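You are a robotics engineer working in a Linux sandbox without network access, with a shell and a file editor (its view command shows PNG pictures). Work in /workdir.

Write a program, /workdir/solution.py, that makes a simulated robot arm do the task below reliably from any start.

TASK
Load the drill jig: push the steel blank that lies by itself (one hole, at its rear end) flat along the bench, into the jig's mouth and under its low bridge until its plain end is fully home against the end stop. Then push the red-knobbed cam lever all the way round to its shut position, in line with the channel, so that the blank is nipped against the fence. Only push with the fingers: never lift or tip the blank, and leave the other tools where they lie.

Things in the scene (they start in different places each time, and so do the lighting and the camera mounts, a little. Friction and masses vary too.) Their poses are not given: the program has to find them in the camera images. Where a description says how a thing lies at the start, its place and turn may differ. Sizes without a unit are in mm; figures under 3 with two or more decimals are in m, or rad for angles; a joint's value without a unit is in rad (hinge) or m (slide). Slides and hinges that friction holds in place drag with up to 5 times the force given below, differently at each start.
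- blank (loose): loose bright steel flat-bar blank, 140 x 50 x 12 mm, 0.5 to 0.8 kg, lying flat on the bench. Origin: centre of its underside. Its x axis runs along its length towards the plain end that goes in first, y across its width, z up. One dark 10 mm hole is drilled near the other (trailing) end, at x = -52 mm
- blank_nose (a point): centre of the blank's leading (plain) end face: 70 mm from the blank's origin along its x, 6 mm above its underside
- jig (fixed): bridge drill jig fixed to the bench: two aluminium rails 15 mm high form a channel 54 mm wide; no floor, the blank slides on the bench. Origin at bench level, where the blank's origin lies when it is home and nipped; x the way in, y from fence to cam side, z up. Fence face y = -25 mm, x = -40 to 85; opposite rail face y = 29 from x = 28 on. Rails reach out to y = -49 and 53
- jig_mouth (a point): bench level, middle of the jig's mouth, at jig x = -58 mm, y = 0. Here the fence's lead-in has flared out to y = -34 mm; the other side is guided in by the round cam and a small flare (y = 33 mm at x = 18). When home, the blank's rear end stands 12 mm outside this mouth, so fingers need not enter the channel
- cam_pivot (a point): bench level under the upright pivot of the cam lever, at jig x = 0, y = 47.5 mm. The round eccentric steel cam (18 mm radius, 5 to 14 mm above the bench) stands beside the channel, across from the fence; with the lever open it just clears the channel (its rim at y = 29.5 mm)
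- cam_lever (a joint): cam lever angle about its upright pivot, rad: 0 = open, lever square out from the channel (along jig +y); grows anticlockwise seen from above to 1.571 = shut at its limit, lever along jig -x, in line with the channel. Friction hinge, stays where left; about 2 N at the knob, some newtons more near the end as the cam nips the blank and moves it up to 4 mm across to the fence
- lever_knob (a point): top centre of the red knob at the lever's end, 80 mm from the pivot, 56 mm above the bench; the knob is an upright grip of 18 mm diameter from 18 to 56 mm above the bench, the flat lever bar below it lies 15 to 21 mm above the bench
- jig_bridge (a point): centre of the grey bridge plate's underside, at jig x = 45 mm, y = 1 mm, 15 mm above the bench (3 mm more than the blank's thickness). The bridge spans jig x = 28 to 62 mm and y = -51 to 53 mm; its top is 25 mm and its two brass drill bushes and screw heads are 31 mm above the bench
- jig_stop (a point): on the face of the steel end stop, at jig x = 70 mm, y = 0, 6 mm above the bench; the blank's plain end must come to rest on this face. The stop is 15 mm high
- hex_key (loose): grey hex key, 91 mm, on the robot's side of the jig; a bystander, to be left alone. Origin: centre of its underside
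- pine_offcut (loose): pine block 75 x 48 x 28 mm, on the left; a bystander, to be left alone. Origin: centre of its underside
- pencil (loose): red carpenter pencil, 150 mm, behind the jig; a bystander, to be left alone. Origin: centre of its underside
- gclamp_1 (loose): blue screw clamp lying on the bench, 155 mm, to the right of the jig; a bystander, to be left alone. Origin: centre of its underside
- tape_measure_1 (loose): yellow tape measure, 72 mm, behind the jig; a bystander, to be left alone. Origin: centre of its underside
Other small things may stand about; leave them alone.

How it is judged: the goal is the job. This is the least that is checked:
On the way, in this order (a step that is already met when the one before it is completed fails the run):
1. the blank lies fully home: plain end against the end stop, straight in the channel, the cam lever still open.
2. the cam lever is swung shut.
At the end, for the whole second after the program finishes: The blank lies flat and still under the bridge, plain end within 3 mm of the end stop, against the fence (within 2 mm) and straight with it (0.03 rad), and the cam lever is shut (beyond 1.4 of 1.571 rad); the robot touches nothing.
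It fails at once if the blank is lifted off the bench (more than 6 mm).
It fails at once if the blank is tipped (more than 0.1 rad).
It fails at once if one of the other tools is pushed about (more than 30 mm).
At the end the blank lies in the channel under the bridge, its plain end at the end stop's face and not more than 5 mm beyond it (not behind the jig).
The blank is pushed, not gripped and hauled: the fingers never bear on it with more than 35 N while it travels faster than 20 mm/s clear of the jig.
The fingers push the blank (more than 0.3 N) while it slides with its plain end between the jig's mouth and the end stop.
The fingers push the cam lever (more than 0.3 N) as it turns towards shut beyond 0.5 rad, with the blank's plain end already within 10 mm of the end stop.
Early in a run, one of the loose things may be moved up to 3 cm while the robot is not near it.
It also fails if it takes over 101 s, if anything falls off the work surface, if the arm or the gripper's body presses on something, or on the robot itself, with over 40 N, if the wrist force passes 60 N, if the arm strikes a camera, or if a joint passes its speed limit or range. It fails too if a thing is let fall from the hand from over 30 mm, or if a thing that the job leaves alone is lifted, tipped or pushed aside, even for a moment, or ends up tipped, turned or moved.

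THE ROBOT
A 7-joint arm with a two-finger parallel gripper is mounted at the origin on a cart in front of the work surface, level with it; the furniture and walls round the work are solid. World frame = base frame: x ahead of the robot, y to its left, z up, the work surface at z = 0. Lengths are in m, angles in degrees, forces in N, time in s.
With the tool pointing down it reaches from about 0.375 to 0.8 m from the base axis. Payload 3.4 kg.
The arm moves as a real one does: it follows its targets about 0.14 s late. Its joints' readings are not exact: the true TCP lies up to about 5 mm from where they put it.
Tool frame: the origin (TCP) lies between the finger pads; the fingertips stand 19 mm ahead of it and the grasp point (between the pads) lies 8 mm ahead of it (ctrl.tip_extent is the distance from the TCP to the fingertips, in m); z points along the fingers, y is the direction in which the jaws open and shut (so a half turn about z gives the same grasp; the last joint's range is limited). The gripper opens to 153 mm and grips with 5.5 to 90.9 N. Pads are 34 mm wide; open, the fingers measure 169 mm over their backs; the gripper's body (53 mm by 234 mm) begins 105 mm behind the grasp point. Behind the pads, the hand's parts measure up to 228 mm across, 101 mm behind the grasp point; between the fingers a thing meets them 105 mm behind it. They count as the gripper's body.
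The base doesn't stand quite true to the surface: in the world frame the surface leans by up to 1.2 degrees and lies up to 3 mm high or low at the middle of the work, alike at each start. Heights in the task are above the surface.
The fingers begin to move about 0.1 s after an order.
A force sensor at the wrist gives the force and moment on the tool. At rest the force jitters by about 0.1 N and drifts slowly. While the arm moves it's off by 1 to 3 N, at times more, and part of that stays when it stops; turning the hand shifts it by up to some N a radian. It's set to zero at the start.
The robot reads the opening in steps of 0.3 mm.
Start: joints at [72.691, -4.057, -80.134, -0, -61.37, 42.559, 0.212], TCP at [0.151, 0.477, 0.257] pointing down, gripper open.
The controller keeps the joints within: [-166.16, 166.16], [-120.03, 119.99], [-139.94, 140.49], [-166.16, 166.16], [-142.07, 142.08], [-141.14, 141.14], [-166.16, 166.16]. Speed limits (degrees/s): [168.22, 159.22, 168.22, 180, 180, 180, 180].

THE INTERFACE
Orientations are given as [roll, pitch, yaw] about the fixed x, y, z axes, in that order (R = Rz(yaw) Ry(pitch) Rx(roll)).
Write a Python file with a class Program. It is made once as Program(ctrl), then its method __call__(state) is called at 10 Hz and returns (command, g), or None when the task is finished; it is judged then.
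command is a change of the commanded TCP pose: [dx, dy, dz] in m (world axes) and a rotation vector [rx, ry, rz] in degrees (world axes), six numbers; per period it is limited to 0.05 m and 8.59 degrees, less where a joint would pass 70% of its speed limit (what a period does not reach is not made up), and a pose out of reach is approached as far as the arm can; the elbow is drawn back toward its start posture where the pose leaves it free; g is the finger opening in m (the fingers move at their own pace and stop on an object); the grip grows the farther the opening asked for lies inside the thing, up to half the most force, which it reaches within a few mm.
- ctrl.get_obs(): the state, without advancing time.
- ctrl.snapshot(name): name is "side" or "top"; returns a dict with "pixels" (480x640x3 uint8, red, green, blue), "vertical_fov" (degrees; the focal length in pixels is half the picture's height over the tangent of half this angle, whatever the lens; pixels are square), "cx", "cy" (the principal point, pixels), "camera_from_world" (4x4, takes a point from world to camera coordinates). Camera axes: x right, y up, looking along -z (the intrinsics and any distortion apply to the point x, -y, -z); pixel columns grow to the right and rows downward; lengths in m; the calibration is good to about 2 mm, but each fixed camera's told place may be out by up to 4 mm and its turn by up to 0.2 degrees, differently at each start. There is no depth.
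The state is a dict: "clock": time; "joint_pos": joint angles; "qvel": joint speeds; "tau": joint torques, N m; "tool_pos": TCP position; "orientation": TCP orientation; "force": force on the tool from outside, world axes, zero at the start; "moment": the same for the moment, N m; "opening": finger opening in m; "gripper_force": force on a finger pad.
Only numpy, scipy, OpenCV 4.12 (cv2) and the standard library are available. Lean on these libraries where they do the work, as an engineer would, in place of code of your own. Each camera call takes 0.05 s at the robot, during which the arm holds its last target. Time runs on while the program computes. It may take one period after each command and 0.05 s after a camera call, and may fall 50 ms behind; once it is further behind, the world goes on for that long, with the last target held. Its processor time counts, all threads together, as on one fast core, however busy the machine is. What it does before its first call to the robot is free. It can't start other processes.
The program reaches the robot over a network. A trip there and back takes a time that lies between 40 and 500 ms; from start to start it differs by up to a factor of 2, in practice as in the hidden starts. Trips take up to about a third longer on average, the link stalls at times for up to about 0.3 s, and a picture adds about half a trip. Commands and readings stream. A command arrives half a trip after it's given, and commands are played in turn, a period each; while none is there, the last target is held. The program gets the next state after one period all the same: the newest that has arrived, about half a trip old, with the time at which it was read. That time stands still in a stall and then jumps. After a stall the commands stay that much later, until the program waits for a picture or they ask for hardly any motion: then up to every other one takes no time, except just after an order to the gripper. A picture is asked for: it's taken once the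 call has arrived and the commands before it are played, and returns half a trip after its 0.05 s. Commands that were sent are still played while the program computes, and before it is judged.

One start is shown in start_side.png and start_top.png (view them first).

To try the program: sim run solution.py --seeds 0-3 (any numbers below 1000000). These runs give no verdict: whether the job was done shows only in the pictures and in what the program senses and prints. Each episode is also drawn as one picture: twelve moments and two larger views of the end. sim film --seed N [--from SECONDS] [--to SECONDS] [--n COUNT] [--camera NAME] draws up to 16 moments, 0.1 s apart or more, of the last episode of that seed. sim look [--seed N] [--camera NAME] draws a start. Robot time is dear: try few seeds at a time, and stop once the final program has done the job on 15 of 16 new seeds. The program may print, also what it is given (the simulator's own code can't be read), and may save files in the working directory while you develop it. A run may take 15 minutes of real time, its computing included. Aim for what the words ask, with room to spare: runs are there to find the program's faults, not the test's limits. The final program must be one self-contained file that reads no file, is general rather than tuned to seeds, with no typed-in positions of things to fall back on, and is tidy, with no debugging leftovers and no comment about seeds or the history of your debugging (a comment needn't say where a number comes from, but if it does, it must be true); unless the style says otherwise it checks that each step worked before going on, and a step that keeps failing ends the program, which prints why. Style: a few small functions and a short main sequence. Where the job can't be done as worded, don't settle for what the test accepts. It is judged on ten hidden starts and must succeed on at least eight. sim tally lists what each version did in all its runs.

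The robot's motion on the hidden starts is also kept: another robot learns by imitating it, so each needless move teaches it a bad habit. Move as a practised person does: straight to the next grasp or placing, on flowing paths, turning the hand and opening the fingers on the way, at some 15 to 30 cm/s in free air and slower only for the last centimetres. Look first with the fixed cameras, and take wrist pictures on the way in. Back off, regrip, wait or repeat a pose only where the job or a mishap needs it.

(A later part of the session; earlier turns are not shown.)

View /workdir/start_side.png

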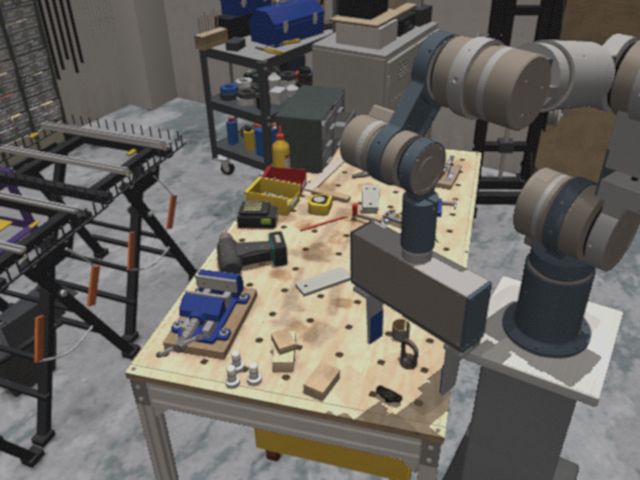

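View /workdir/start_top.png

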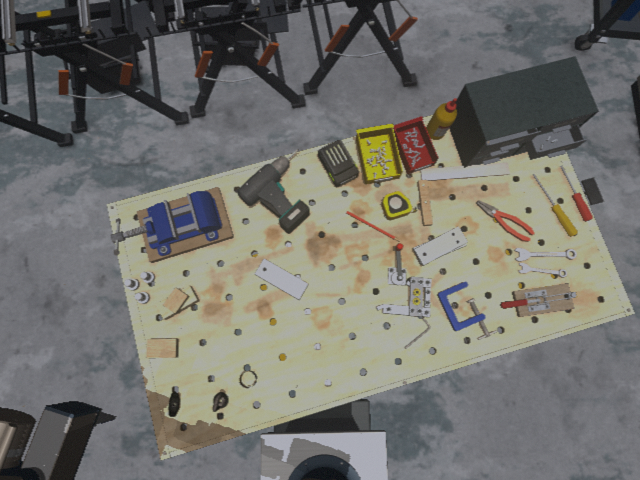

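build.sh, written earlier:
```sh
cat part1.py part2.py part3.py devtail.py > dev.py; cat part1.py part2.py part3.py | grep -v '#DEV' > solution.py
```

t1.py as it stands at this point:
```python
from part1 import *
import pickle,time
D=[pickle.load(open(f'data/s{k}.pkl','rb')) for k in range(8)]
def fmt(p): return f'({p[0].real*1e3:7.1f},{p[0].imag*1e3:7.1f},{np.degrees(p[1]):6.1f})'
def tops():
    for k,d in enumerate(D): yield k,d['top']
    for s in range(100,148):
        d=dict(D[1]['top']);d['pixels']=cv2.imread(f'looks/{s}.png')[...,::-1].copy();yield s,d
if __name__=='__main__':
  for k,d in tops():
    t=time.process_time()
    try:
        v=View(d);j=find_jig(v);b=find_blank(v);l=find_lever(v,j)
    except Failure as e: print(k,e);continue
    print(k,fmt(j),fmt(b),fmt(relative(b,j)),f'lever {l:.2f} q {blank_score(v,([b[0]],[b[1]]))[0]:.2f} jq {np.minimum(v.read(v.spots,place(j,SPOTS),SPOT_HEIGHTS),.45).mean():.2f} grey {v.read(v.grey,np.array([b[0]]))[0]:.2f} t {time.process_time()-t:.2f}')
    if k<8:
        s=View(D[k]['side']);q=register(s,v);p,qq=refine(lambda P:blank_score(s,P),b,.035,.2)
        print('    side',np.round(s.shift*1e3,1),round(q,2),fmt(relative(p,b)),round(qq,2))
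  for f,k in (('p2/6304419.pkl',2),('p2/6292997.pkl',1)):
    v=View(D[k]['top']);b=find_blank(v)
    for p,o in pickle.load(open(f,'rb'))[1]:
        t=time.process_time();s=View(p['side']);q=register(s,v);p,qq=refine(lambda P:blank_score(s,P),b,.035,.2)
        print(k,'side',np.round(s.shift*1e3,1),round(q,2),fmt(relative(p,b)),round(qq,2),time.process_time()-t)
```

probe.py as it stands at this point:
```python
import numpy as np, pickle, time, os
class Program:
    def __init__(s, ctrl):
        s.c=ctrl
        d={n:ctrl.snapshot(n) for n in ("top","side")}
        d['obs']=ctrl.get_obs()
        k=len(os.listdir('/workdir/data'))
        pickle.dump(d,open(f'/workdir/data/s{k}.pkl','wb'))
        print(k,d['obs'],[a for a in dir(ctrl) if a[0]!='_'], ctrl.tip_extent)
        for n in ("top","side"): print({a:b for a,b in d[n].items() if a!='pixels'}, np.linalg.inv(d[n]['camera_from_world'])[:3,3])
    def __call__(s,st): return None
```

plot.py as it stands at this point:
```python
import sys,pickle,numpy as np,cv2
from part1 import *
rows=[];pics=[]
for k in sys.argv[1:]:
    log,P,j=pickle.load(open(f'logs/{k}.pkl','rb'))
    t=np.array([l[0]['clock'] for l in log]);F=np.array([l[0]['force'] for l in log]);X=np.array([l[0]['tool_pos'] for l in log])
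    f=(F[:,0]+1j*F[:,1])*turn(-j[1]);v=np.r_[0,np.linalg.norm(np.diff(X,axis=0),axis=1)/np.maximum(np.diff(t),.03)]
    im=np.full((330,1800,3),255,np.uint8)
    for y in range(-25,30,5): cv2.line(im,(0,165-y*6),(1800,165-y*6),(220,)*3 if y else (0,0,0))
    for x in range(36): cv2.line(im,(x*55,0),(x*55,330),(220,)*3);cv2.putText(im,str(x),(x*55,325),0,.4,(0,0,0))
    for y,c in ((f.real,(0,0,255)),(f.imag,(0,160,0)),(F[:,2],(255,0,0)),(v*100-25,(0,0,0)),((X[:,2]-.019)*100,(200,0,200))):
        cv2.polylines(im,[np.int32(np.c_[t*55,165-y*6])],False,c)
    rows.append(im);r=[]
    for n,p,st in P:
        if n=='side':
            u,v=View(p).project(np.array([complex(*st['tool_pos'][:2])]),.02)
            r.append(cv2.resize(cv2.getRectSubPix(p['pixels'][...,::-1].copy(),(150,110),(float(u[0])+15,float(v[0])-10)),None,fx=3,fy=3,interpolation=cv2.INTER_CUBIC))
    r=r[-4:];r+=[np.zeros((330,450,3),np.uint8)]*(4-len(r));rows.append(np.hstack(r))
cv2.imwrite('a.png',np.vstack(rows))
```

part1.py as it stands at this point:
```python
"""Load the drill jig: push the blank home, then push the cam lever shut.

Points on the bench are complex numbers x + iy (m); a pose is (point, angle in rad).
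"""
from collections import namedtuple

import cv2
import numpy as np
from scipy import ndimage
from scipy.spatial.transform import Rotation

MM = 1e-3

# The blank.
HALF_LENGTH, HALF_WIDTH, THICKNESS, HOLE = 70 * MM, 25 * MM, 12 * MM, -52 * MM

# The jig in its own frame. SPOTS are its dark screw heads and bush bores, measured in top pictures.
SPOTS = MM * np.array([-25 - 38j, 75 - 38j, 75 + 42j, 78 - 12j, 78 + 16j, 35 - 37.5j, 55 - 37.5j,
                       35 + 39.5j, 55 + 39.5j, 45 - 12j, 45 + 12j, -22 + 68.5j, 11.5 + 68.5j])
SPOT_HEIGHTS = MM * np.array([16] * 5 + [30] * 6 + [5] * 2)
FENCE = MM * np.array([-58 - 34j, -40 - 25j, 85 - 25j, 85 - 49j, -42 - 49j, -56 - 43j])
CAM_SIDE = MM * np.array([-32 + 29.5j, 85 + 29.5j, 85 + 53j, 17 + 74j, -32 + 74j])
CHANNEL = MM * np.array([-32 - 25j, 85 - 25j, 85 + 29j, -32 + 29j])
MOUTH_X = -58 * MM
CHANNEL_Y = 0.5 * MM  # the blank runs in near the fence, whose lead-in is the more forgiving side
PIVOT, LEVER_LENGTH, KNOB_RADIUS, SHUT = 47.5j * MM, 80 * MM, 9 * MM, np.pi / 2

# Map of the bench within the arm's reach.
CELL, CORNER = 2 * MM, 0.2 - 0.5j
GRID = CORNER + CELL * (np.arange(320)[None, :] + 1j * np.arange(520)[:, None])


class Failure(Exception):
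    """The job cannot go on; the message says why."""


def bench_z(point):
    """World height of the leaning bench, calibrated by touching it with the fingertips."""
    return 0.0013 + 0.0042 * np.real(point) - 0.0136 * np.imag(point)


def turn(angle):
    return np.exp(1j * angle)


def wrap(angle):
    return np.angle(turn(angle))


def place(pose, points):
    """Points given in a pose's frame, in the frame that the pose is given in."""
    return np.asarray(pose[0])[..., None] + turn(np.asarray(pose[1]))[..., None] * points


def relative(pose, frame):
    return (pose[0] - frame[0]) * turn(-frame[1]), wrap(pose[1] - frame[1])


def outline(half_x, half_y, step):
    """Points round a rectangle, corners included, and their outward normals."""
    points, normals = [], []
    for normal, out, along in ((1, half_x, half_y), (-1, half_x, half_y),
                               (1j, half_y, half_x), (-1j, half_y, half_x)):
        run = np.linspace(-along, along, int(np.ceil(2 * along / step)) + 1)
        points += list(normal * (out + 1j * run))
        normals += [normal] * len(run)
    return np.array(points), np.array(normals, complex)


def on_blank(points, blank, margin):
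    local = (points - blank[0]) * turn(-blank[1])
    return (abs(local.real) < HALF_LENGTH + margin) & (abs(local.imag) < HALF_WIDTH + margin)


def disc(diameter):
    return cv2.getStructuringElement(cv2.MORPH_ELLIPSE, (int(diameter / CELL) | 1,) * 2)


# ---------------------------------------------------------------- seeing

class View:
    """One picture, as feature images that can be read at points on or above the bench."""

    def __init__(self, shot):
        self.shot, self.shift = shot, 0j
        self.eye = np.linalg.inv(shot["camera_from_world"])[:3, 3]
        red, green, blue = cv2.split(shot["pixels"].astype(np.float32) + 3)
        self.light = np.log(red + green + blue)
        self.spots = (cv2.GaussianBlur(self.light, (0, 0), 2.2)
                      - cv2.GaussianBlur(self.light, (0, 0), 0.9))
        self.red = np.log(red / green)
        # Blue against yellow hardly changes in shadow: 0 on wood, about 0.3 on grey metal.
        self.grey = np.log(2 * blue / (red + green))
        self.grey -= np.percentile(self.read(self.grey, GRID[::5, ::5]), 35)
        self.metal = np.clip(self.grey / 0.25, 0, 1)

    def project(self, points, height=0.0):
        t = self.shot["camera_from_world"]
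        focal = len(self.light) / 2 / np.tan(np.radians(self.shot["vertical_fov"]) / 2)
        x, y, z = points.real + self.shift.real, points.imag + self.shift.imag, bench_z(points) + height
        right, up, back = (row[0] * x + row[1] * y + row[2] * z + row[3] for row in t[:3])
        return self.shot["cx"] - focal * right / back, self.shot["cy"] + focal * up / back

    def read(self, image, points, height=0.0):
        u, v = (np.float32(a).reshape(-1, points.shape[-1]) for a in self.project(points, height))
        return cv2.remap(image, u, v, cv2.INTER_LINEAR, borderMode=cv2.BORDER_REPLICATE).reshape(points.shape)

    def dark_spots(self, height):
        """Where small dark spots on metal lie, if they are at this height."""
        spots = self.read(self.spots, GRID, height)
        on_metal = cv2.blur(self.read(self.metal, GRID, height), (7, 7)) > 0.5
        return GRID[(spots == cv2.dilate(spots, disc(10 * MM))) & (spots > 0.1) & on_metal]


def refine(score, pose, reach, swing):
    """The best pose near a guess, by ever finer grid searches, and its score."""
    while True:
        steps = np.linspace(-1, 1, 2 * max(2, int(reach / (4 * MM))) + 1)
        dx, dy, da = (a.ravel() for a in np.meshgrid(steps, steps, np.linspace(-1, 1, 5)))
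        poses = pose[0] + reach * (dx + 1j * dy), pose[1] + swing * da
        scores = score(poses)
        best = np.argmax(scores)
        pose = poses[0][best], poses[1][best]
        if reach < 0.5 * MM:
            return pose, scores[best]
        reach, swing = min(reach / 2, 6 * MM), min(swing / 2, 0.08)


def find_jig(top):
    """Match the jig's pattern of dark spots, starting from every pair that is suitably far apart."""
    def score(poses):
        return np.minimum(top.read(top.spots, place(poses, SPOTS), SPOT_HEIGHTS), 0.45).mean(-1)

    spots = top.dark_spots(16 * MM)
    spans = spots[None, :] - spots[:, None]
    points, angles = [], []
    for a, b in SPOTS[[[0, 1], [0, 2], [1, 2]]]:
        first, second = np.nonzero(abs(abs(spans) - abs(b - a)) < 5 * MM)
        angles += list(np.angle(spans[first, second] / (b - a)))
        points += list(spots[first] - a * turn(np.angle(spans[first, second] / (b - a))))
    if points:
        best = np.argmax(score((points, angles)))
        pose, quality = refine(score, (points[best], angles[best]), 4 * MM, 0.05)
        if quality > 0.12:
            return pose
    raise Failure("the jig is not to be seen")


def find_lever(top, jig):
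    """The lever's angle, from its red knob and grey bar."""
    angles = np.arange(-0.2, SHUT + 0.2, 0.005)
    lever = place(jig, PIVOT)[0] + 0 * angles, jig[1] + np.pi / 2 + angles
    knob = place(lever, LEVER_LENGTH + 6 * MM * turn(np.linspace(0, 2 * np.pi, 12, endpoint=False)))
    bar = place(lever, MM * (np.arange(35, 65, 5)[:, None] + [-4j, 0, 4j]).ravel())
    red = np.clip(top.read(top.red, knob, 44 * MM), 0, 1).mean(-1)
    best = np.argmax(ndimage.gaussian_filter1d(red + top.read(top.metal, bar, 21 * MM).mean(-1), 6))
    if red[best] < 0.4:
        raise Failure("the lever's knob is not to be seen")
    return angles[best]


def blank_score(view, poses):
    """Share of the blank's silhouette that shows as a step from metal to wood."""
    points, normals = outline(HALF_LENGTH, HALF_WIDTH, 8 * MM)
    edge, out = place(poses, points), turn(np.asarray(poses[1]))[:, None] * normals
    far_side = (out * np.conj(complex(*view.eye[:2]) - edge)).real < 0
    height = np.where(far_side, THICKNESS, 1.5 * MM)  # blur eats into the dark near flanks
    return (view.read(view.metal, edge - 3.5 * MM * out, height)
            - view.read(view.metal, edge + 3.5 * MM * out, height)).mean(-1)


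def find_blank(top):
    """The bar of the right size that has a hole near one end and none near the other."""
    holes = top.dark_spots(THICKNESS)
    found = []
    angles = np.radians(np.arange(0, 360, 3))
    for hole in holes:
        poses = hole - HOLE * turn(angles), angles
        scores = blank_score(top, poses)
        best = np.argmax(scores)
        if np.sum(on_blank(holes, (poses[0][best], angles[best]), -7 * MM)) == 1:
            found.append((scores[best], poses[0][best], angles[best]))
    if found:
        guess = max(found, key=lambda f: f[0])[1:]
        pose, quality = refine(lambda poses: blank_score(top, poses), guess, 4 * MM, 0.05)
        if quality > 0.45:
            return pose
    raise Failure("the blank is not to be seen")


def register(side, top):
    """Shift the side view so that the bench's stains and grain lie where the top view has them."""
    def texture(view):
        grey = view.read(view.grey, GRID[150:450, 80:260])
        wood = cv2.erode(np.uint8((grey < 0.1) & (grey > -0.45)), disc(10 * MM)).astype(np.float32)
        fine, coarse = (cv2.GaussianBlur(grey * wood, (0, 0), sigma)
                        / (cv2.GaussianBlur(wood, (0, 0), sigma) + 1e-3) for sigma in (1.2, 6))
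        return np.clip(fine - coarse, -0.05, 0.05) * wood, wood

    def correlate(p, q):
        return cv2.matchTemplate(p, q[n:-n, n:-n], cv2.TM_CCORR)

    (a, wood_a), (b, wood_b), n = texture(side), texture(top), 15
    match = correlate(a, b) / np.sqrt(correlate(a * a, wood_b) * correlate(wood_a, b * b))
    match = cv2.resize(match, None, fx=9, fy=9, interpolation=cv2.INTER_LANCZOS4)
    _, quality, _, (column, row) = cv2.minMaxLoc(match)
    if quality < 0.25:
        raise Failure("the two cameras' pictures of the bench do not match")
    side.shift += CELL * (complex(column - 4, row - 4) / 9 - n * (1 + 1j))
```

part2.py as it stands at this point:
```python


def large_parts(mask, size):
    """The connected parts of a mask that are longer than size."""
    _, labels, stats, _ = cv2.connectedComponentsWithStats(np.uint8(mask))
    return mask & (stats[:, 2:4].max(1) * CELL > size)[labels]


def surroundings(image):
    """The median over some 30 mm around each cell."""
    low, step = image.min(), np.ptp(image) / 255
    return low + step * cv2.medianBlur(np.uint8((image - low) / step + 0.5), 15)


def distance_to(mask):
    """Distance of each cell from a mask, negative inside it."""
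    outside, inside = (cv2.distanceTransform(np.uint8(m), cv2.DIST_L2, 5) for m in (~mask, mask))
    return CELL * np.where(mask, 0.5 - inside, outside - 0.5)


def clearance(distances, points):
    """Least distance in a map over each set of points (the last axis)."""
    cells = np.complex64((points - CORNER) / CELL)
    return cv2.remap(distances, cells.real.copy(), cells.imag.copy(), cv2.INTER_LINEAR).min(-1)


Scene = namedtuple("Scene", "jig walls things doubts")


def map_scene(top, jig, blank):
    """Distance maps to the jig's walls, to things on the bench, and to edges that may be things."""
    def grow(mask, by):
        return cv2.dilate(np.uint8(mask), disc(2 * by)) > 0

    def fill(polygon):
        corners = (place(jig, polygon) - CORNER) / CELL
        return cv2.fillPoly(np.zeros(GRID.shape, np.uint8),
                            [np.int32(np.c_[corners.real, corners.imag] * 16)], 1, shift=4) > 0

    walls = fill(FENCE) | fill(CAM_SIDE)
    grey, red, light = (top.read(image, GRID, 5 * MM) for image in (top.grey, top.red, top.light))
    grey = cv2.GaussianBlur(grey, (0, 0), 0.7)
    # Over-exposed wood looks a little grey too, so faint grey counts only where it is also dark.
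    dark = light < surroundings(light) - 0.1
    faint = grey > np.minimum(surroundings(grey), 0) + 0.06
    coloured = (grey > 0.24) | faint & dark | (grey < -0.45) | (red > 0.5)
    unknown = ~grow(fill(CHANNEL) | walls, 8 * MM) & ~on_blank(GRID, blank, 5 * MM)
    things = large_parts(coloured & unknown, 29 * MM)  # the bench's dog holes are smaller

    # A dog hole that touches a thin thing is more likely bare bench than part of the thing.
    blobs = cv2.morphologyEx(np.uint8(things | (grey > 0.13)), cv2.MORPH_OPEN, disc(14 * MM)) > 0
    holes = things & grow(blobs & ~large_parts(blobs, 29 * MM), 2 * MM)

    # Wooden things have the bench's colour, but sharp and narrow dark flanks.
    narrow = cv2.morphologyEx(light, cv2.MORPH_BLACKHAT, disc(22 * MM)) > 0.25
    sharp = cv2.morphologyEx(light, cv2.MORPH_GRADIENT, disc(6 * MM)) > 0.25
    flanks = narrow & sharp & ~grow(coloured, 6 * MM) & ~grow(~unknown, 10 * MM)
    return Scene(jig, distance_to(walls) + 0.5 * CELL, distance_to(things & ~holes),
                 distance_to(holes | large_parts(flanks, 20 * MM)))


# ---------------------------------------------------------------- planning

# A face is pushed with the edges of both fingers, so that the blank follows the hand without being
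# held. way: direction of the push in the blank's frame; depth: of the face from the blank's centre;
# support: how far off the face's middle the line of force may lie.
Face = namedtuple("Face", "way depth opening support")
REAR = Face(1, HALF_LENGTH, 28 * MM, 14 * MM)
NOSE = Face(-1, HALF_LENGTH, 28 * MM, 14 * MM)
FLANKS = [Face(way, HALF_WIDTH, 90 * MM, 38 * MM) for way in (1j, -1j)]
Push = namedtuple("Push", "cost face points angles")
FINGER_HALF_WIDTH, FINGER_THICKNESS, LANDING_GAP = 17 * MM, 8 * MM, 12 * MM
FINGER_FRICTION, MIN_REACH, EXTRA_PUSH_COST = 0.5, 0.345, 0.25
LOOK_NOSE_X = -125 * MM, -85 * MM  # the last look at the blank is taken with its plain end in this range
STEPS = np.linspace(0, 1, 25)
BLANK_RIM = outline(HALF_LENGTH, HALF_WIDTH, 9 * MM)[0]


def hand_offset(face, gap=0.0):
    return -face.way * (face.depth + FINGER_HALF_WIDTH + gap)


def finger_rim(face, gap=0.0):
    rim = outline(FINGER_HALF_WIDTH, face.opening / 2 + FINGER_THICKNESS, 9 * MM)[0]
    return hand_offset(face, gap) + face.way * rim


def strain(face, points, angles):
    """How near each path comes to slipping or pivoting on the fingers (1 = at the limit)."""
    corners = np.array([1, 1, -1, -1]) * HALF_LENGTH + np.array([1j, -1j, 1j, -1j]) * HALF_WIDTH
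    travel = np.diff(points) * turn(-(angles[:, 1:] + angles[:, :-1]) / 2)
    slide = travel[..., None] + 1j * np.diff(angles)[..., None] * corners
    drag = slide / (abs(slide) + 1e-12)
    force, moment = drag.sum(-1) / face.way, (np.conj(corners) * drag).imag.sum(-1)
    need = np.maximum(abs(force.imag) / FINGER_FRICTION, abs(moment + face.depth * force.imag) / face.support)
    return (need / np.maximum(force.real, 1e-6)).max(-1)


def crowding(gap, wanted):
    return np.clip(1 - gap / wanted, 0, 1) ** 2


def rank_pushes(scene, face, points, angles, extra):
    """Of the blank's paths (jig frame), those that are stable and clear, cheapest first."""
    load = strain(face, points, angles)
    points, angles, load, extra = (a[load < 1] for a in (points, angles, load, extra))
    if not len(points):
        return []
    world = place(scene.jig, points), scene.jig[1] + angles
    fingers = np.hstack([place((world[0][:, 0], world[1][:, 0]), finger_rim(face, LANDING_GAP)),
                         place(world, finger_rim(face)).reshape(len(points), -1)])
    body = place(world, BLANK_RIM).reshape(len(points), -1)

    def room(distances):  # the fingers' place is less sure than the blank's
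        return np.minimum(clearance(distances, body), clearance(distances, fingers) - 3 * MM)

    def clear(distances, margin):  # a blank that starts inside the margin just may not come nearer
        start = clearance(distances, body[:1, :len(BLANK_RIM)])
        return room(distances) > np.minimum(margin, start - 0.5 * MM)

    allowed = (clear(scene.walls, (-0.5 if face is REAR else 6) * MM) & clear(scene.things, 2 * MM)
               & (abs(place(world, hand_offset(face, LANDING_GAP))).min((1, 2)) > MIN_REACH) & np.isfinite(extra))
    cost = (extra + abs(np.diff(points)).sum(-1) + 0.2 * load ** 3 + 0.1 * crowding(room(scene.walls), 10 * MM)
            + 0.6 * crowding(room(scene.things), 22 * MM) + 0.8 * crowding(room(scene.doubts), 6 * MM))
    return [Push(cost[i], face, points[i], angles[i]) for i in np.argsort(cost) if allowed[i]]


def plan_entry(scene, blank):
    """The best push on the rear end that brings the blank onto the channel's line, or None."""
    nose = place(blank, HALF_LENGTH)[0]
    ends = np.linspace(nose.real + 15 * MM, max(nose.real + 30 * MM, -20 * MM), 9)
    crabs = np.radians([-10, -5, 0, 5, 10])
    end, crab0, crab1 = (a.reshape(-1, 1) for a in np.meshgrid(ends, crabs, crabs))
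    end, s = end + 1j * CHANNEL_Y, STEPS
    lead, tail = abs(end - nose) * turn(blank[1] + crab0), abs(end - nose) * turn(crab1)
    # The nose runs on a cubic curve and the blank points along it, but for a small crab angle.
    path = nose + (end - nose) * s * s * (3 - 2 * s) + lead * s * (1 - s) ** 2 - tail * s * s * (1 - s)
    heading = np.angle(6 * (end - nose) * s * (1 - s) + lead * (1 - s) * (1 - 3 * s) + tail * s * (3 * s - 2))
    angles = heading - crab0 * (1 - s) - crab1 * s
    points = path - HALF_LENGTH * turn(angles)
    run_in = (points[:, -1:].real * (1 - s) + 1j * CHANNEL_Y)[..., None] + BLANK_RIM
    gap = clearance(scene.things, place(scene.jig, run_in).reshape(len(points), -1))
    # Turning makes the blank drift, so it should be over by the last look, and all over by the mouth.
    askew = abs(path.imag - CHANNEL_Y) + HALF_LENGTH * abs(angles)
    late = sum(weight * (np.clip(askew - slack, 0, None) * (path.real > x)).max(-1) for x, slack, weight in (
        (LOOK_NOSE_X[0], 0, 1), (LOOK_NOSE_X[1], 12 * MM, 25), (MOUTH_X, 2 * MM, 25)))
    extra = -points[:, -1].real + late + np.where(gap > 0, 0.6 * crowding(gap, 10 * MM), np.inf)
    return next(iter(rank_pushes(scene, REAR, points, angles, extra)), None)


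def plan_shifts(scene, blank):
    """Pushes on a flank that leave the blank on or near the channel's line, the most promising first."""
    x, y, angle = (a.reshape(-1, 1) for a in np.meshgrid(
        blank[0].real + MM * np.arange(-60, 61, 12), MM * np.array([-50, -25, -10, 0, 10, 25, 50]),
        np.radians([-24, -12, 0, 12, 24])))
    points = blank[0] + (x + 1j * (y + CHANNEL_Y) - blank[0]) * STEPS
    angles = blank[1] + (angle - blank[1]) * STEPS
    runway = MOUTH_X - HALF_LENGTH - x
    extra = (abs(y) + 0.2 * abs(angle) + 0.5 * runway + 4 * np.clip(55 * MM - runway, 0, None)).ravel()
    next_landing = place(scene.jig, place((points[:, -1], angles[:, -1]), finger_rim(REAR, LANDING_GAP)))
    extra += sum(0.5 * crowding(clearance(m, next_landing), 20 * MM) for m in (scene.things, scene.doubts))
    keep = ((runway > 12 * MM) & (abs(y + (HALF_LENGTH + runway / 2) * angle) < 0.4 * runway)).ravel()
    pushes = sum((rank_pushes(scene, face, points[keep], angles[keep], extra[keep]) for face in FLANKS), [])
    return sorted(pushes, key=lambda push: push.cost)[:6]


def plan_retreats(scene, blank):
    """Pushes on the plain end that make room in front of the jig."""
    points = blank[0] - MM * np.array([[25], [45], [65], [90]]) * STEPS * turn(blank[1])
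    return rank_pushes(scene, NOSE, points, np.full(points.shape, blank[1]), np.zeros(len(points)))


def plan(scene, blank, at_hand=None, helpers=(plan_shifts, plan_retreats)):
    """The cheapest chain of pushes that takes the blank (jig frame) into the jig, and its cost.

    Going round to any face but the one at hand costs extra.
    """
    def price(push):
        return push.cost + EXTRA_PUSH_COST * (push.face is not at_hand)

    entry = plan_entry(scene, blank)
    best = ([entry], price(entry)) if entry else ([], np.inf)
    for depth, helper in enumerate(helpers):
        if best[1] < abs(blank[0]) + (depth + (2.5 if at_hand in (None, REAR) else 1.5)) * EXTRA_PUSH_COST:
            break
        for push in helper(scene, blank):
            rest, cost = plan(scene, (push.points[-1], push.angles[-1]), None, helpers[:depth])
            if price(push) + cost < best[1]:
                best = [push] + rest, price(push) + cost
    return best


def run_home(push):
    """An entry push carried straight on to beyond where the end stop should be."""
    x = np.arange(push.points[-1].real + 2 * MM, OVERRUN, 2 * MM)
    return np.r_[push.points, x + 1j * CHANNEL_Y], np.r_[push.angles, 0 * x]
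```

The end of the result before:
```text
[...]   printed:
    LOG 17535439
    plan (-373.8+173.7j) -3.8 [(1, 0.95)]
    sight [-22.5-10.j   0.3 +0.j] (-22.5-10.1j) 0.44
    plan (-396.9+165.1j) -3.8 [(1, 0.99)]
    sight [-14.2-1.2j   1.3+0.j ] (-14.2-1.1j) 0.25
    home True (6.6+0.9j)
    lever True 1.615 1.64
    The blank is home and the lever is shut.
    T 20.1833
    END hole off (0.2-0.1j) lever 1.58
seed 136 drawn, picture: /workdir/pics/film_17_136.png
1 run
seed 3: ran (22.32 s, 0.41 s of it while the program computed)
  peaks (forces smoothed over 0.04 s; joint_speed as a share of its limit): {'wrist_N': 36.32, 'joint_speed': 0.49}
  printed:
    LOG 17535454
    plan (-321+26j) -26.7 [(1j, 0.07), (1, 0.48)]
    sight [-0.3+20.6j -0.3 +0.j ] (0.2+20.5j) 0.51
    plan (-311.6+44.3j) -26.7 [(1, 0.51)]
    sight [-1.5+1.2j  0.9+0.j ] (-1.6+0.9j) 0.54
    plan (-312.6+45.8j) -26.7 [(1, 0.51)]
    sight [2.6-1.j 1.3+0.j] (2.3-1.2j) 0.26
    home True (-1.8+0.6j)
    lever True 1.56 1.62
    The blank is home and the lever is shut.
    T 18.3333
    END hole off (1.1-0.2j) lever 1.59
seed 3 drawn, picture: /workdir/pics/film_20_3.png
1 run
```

```bash
cd /workdir; cat > t5.py <<'E'
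exec(open('solution.py').read())
import pickle,sys
cases=[]
for f,k in (('p2/6304419.pkl',2),('p2/6292997.pkl',1)):
    v=View(pickle.load(open(f'data/s{k}.pkl','rb'))['top'])
    for p,o in pickle.load(open(f,'rb'))[1][2:]: cases.append((v,p['side'],o['tool_pos'],np.radians(o['orientation'][2]),o['opening']))
for k in (17535419,17536840,17535439,17535454):
    log,P,j=pickle.load(open(f'logs/{k}.pkl','rb'));v=View(P[0][1])
    for n,p,st in P:
        if n=='side':
            i=[a for a,l in enumerate(log) if l[0] is st][0]; cases.append((v,p,log[i-1][1],log[i-1][2],log[i+1][0]['opening']))
ims=[]
for v,p,pos,yaw,op in cases:
    s=View(p);register(s,v);pt=complex(*pos[:2]);h=pos[2]-.019-bench_z(pt)
    u,w=s.project(np.array([pt]),h);u0,v0=int(u[0])-28,int(w[0])-40;row=[]
    for im in (p['pixels'][...,::-1],np.uint8(np.dstack([np.clip(s.grey*400+40,0,255)]*3))):
        im=cv2.resize(im[v0:v0+64,u0:u0+56],None,fx=4,fy=4,interpolation=cv2.INTER_CUBIC)
        for sg in (1,-1):
            c=np.array([a+1j*sg*(op/2+b) for a in (.017,-.017) for b in (0,.008)]*2)
            U,V=s.project(place((pt,yaw),c),h+np.repeat([0,.09],4))
            cv2.polylines(im,[cv2.convexHull(np.int32(np.c_[(U-u0)*4+1.5,(V-v0)*4+1.5]))],True,(0,0,255))
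        row.append(im)
    ims.append(np.hstack(row))
ims+=[ims[0]*0]*3
cv2.imwrite('a.png',np.vstack([np.hstack(ims[i:i+4]) for i in range(0,len(ims)-3,4)]))
E
python3 t5.py
```

View /workdir/a.png

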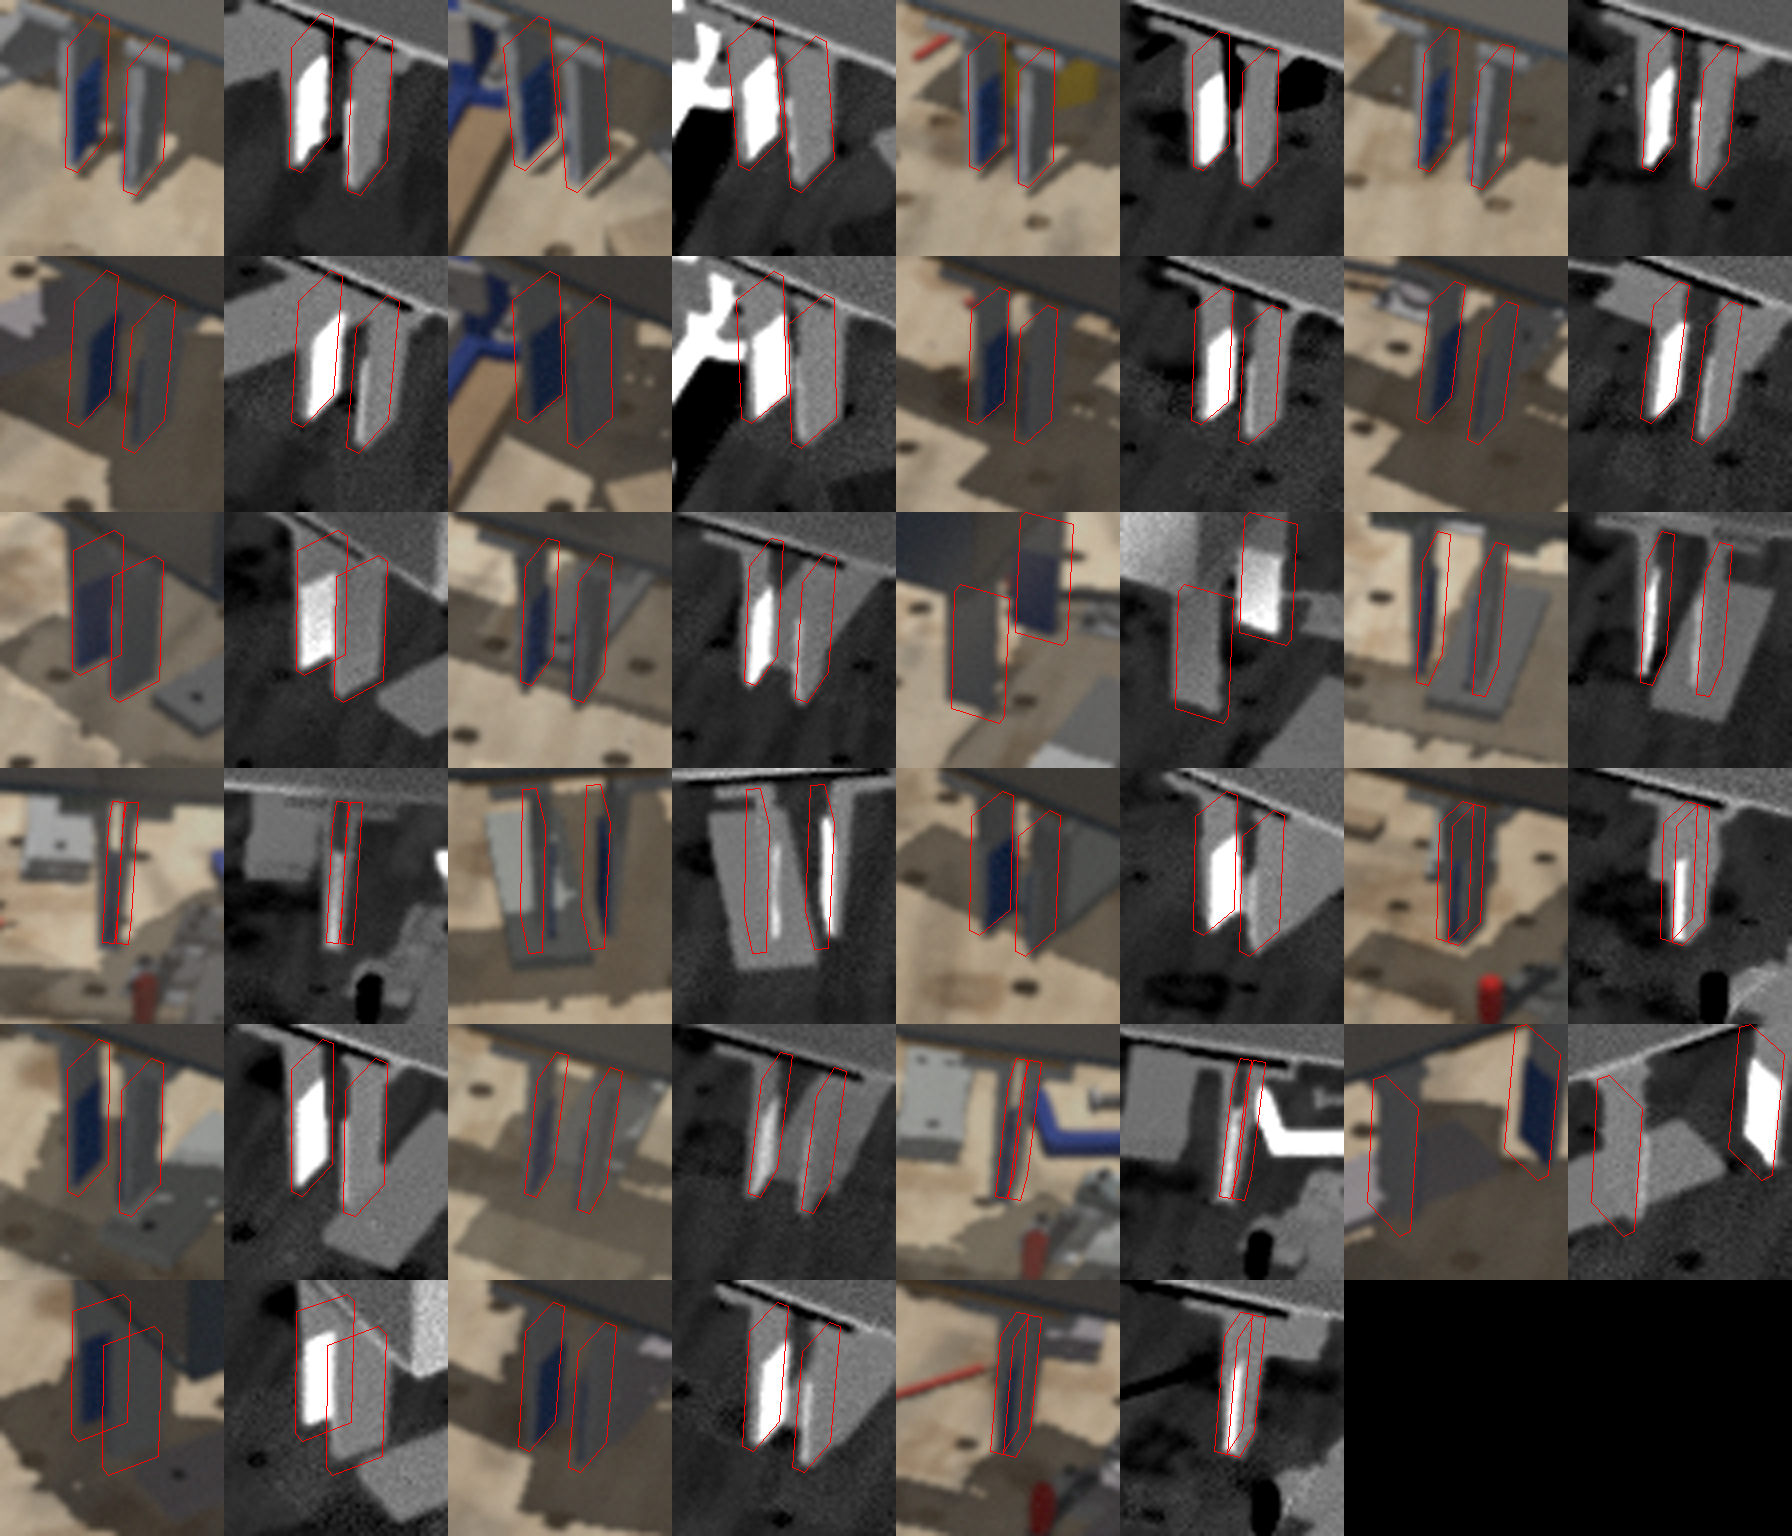

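```bash
cd /workdir; python3 - <<'E'
s=open('part1.py').read()
s=s.replace("""ndimage.gaussian_filter1d(red + top.read(top.metal, bar, 21 * MM).mean(-1), 6))
    if red[best] < 0.4:""","""ndimage.gaussian_filter1d(red * (0.5 + top.read(top.metal, bar, 21 * MM).mean(-1)), 6))
    if red[best] < 0.3:""")
a=s.index("def find_lever");b=s.index("def blank_score")
s=s[:a]+s[a:b].replace("top","view")+s[b:]
s+='''

def find_hand(side, point, height, yaw, opening):
    """How far the hand's blue pads appear from where the arm puts them; None if they don't show."""
    size, zoom, search = 40, 4, 6
    corner = np.round(side.project(np.array(point), height + PAD_HEIGHT / 2)).astype(int) - size // 2
    near = np.sign(((complex(*side.eye[:2]) - point) * turn(-yaw)).imag)
    pad, finger = (0, PAD_THICKNESS, PAD_HEIGHT, 1), (PAD_THICKNESS, FINGER_THICKNESS, 0.1, 0)
    drawing = np.zeros((size * zoom,) * 2, np.float32)
    for hand_side, (inner, outer, tall, blue) in ((-near, pad), (near, pad), (near, finger)):
        box = [x + 1j * hand_side * (opening / 2 + y) for x in (-FINGER_HALF_WIDTH, FINGER_HALF_WIDTH) for y in (inner, outer)]
        pixels = np.transpose(side.project(place((point, yaw), np.array(box * 2)), height + np.repeat([0, tall], 4)))
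        cv2.fillConvexPoly(drawing, cv2.convexHull(np.int32(((pixels - corner + 0.5) * zoom - 0.5) * 16)), blue, shift=4)
    drawing = cv2.GaussianBlur(cv2.resize(drawing, (size, size), interpolation=cv2.INTER_AREA), (0, 0), 0.7)
    window = cv2.getRectSubPix(np.clip(side.grey - 0.35, 0, 0.5), (size + 2 * search,) * 2, tuple(corner + (size - 1) / 2))
    around = np.float32(cv2.dilate(drawing, np.ones((5, 5))) > 0.1)
    match = cv2.matchTemplate(window, drawing, cv2.TM_CCOEFF_NORMED, mask=around)
    shift, quality = peak(np.nan_to_num(match, posinf=0, neginf=0))
    spots = np.array(side.project(point + np.array([0, MM, 1j * MM]), height + PAD_HEIGHT / 2))
    error = MM * complex(*np.linalg.solve(spots[:, 1:] - spots[:, :1], [shift.real, shift.imag]))
    print("hand", np.round(error * 1e3, 1), round(quality, 2))  #DEV
    return error if quality > 0.7 and abs(error) < 16 * MM else None
'''
a=s.index("    match = correlate(a, b)");b=s.index("def find_hand")
s=s[:a]+'''    shift, quality = peak(correlate(a, b) / np.sqrt(correlate(a * a, wood_b) * correlate(wood_a, b * b)))
    if quality < 0.25:
        raise Failure("the two cameras' pictures of the bench do not match")
    side.shift += CELL * shift


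'''+s[b:]
s=s.replace('''def register(''','''def peak(match):
    """Where a square correlation image is highest (column + i row from its middle), and how high."""
    fine = cv2.resize(match, None, fx=9, fy=9, interpolation=cv2.INTER_LANCZOS4)
    _, height, _, where = cv2.minMaxLoc(fine)
    return (complex(*where) - (len(fine) - 1) / 2 * (1 + 1j)) / 9, height


def register(''')
s=s.replace("# The jig in its own","""# The fingers and their blue pads.
FINGER_HALF_WIDTH, FINGER_THICKNESS, PAD_HEIGHT, PAD_THICKNESS = 17 * MM, 8 * MM, 55 * MM, 2 * MM

# The jig in its own""")
s=s.replace("size, zoom, search = 40, 4, 6","size, zoom, search = 64, 4, 6")
open('part1.py','w').write(s)
s=open('part2.py').read()
s=s.replace("FINGER_HALF_WIDTH, FINGER_THICKNESS, LANDING_GAP = 17 * MM, 8 * MM, 12 * MM","LANDING_GAP = 12 * MM")
open('part2.py','w').write(s)
E
sh build.sh; cat > t6.py <<'E'
exec(open('part1.py').read().replace('print("hand", np.round(error * 1e3, 1), round(quality, 2))','return error,quality'))
import pickle,sys
cases=[]
for f,k in (('p2/6304419.pkl',2),('p2/6292997.pkl',1)):
    v=View(pickle.load(open(f'data/s{k}.pkl','rb'))['top'])
    for p,o in pickle.load(open(f,'rb'))[1][2:]: cases.append((k,v,p['side'],o['tool_pos'],np.radians(o['orientation'][2]),o['opening']))
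for k in (17535419,17536840,17535439,17535454,17383860,17379487):
    log,P,j=pickle.load(open(f'logs/{k}.pkl','rb'));v=View(P[0][1])
    for n,p,st in P:
        if n=='side':
            i=[a for a,l in enumerate(log) if l[0] is st][0]; cases.append((k,v,p,log[i-1][1],log[i-1][2],log[i+1][0]['opening']))
    s=View(cases[-1][2]);register(s,v);print(find_lever(s,j))
C=[]
for k,v,p,pos,yaw,op in cases:
    s=View(p);register(s,v);pt=complex(*pos[:2]);C.append((k,(s,pt,pos[2]-.019-bench_z(pt),yaw,op)))
for PAD_HEIGHT in (.048,.052,.056,.06,.064):
  for PAD_THICKNESS in (.001,.002,.003):
    print(PAD_HEIGHT,PAD_THICKNESS,[round(np.mean([find_hand(*c)[1] for k,c in C]),3) for FINGER_HALF_WIDTH in (.014,.0155,.017)])
PAD_HEIGHT,PAD_THICKNESS=.055,.002
for k,c in C:
    e,q=find_hand(*c);print(k,round(c[2]*1e3),round(c[4]*1e3),np.round(e*1e3,1),round(q,2))
E
python3 t6.py
```

```text
1.5950000000000017
1.6050000000000015
1.6200000000000017
1.6150000000000018
1.5900000000000016
1.5600000000000016
0.048 0.001 [np.float64(0.81), np.float64(0.81), np.float64(0.81)]
0.048 0.002 [np.float64(0.792), np.float64(0.792), np.float64(0.792)]
0.048 0.003 [np.float64(0.764), np.float64(0.764), np.float64(0.764)]
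0.052 0.001 [np.float64(0.832), np.float64(0.832), np.float64(0.832)]
0.052 0.002 [np.float64(0.81), np.float64(0.81), np.float64(0.81)]
0.052 0.003 [np.float64(0.778), np.float64(0.778), np.float64(0.778)]
0.056 0.001 [np.float64(0.839), np.float64(0.839), np.float64(0.839)]
0.056 0.002 [np.float64(0.812), np.float64(0.812), np.float64(0.812)]
0.056 0.003 [np.float64(0.776), np.float64(0.776), np.float64(0.776)]
0.06 0.001 [np.float64(0.831), np.float64(0.831), np.float64(0.831)]
0.06 0.002 [np.float64(0.799), np.float64(0.799), np.float64(0.799)]
0.06 0.003 [np.float64(0.759), np.float64(0.759), np.float64(0.759)]
0.064 0.001 [np.float64(0.811), np.float64(0.811), np.float64(0.811)]
0.064 0.002 [np.float64(0.776), np.float64(0.776), np.float64(0.776)]
0.064 0.003 [np.float64(0.735), np.float64(0.735), np.float64(0.735)]
2 17 30 (6.9-7.3j) 0.86
2 17 30 (6.5-9.2j) 0.85
2 13 30 (5.7-5j) 0.86
2 13 30 (6.9-5.3j) 0.85
1 17 30 (1.1-9.1j) 0.88
1 17 30 (2.7-8.2j) 0.85
1 13 30 (1.6-8.5j) 0.87
1 13 30 (2-9.3j) 0.86
17535419 55 28 (5.6-6.9j) 0.83
17535419 5 28 (3.3+2.9j) 0.83
17535419 55 90 (9.1-7.8j) 0.64
17535419 55 28 (12.5-12.7j) 0.63
17535419 80 1 (1.5+6.7j) 0.39
17536840 55 28 (0.2-18.1j) 0.78
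17536840 5 28 (-0.7-7.4j) 0.86
17536840 80 1 (-1.2-8.6j) 0.92
17535439 55 28 (9.1-7.6j) 0.85
17535439 5 28 (4.6+1j) 0.55
17535439 80 1 (4.6+0.4j) 0.76
17535454 55 90 (2.8-17.9j) 0.85
17535454 55 28 (9.1-17.2j) 0.95
17535454 4 28 (1.8-9.8j) 0.88
17535454 80 1 (2.8-9.5j) 0.93
17383860 55 90 (7.7-11.9j) 0.87
17383860 55 28 (12.9-12j) 0.8
17383860 4 28 (4.5-0.4j) 0.84
17383860 80 1 (2.6+1j) 0.93
17379487 55 28 (0.9-16.1j) 0.91
17379487 55 90 (6-17.2j) 0.82
17379487 55 28 (7-18.5j) 0.93
17379487 80 1 (-0.8-6j) 0.57
```

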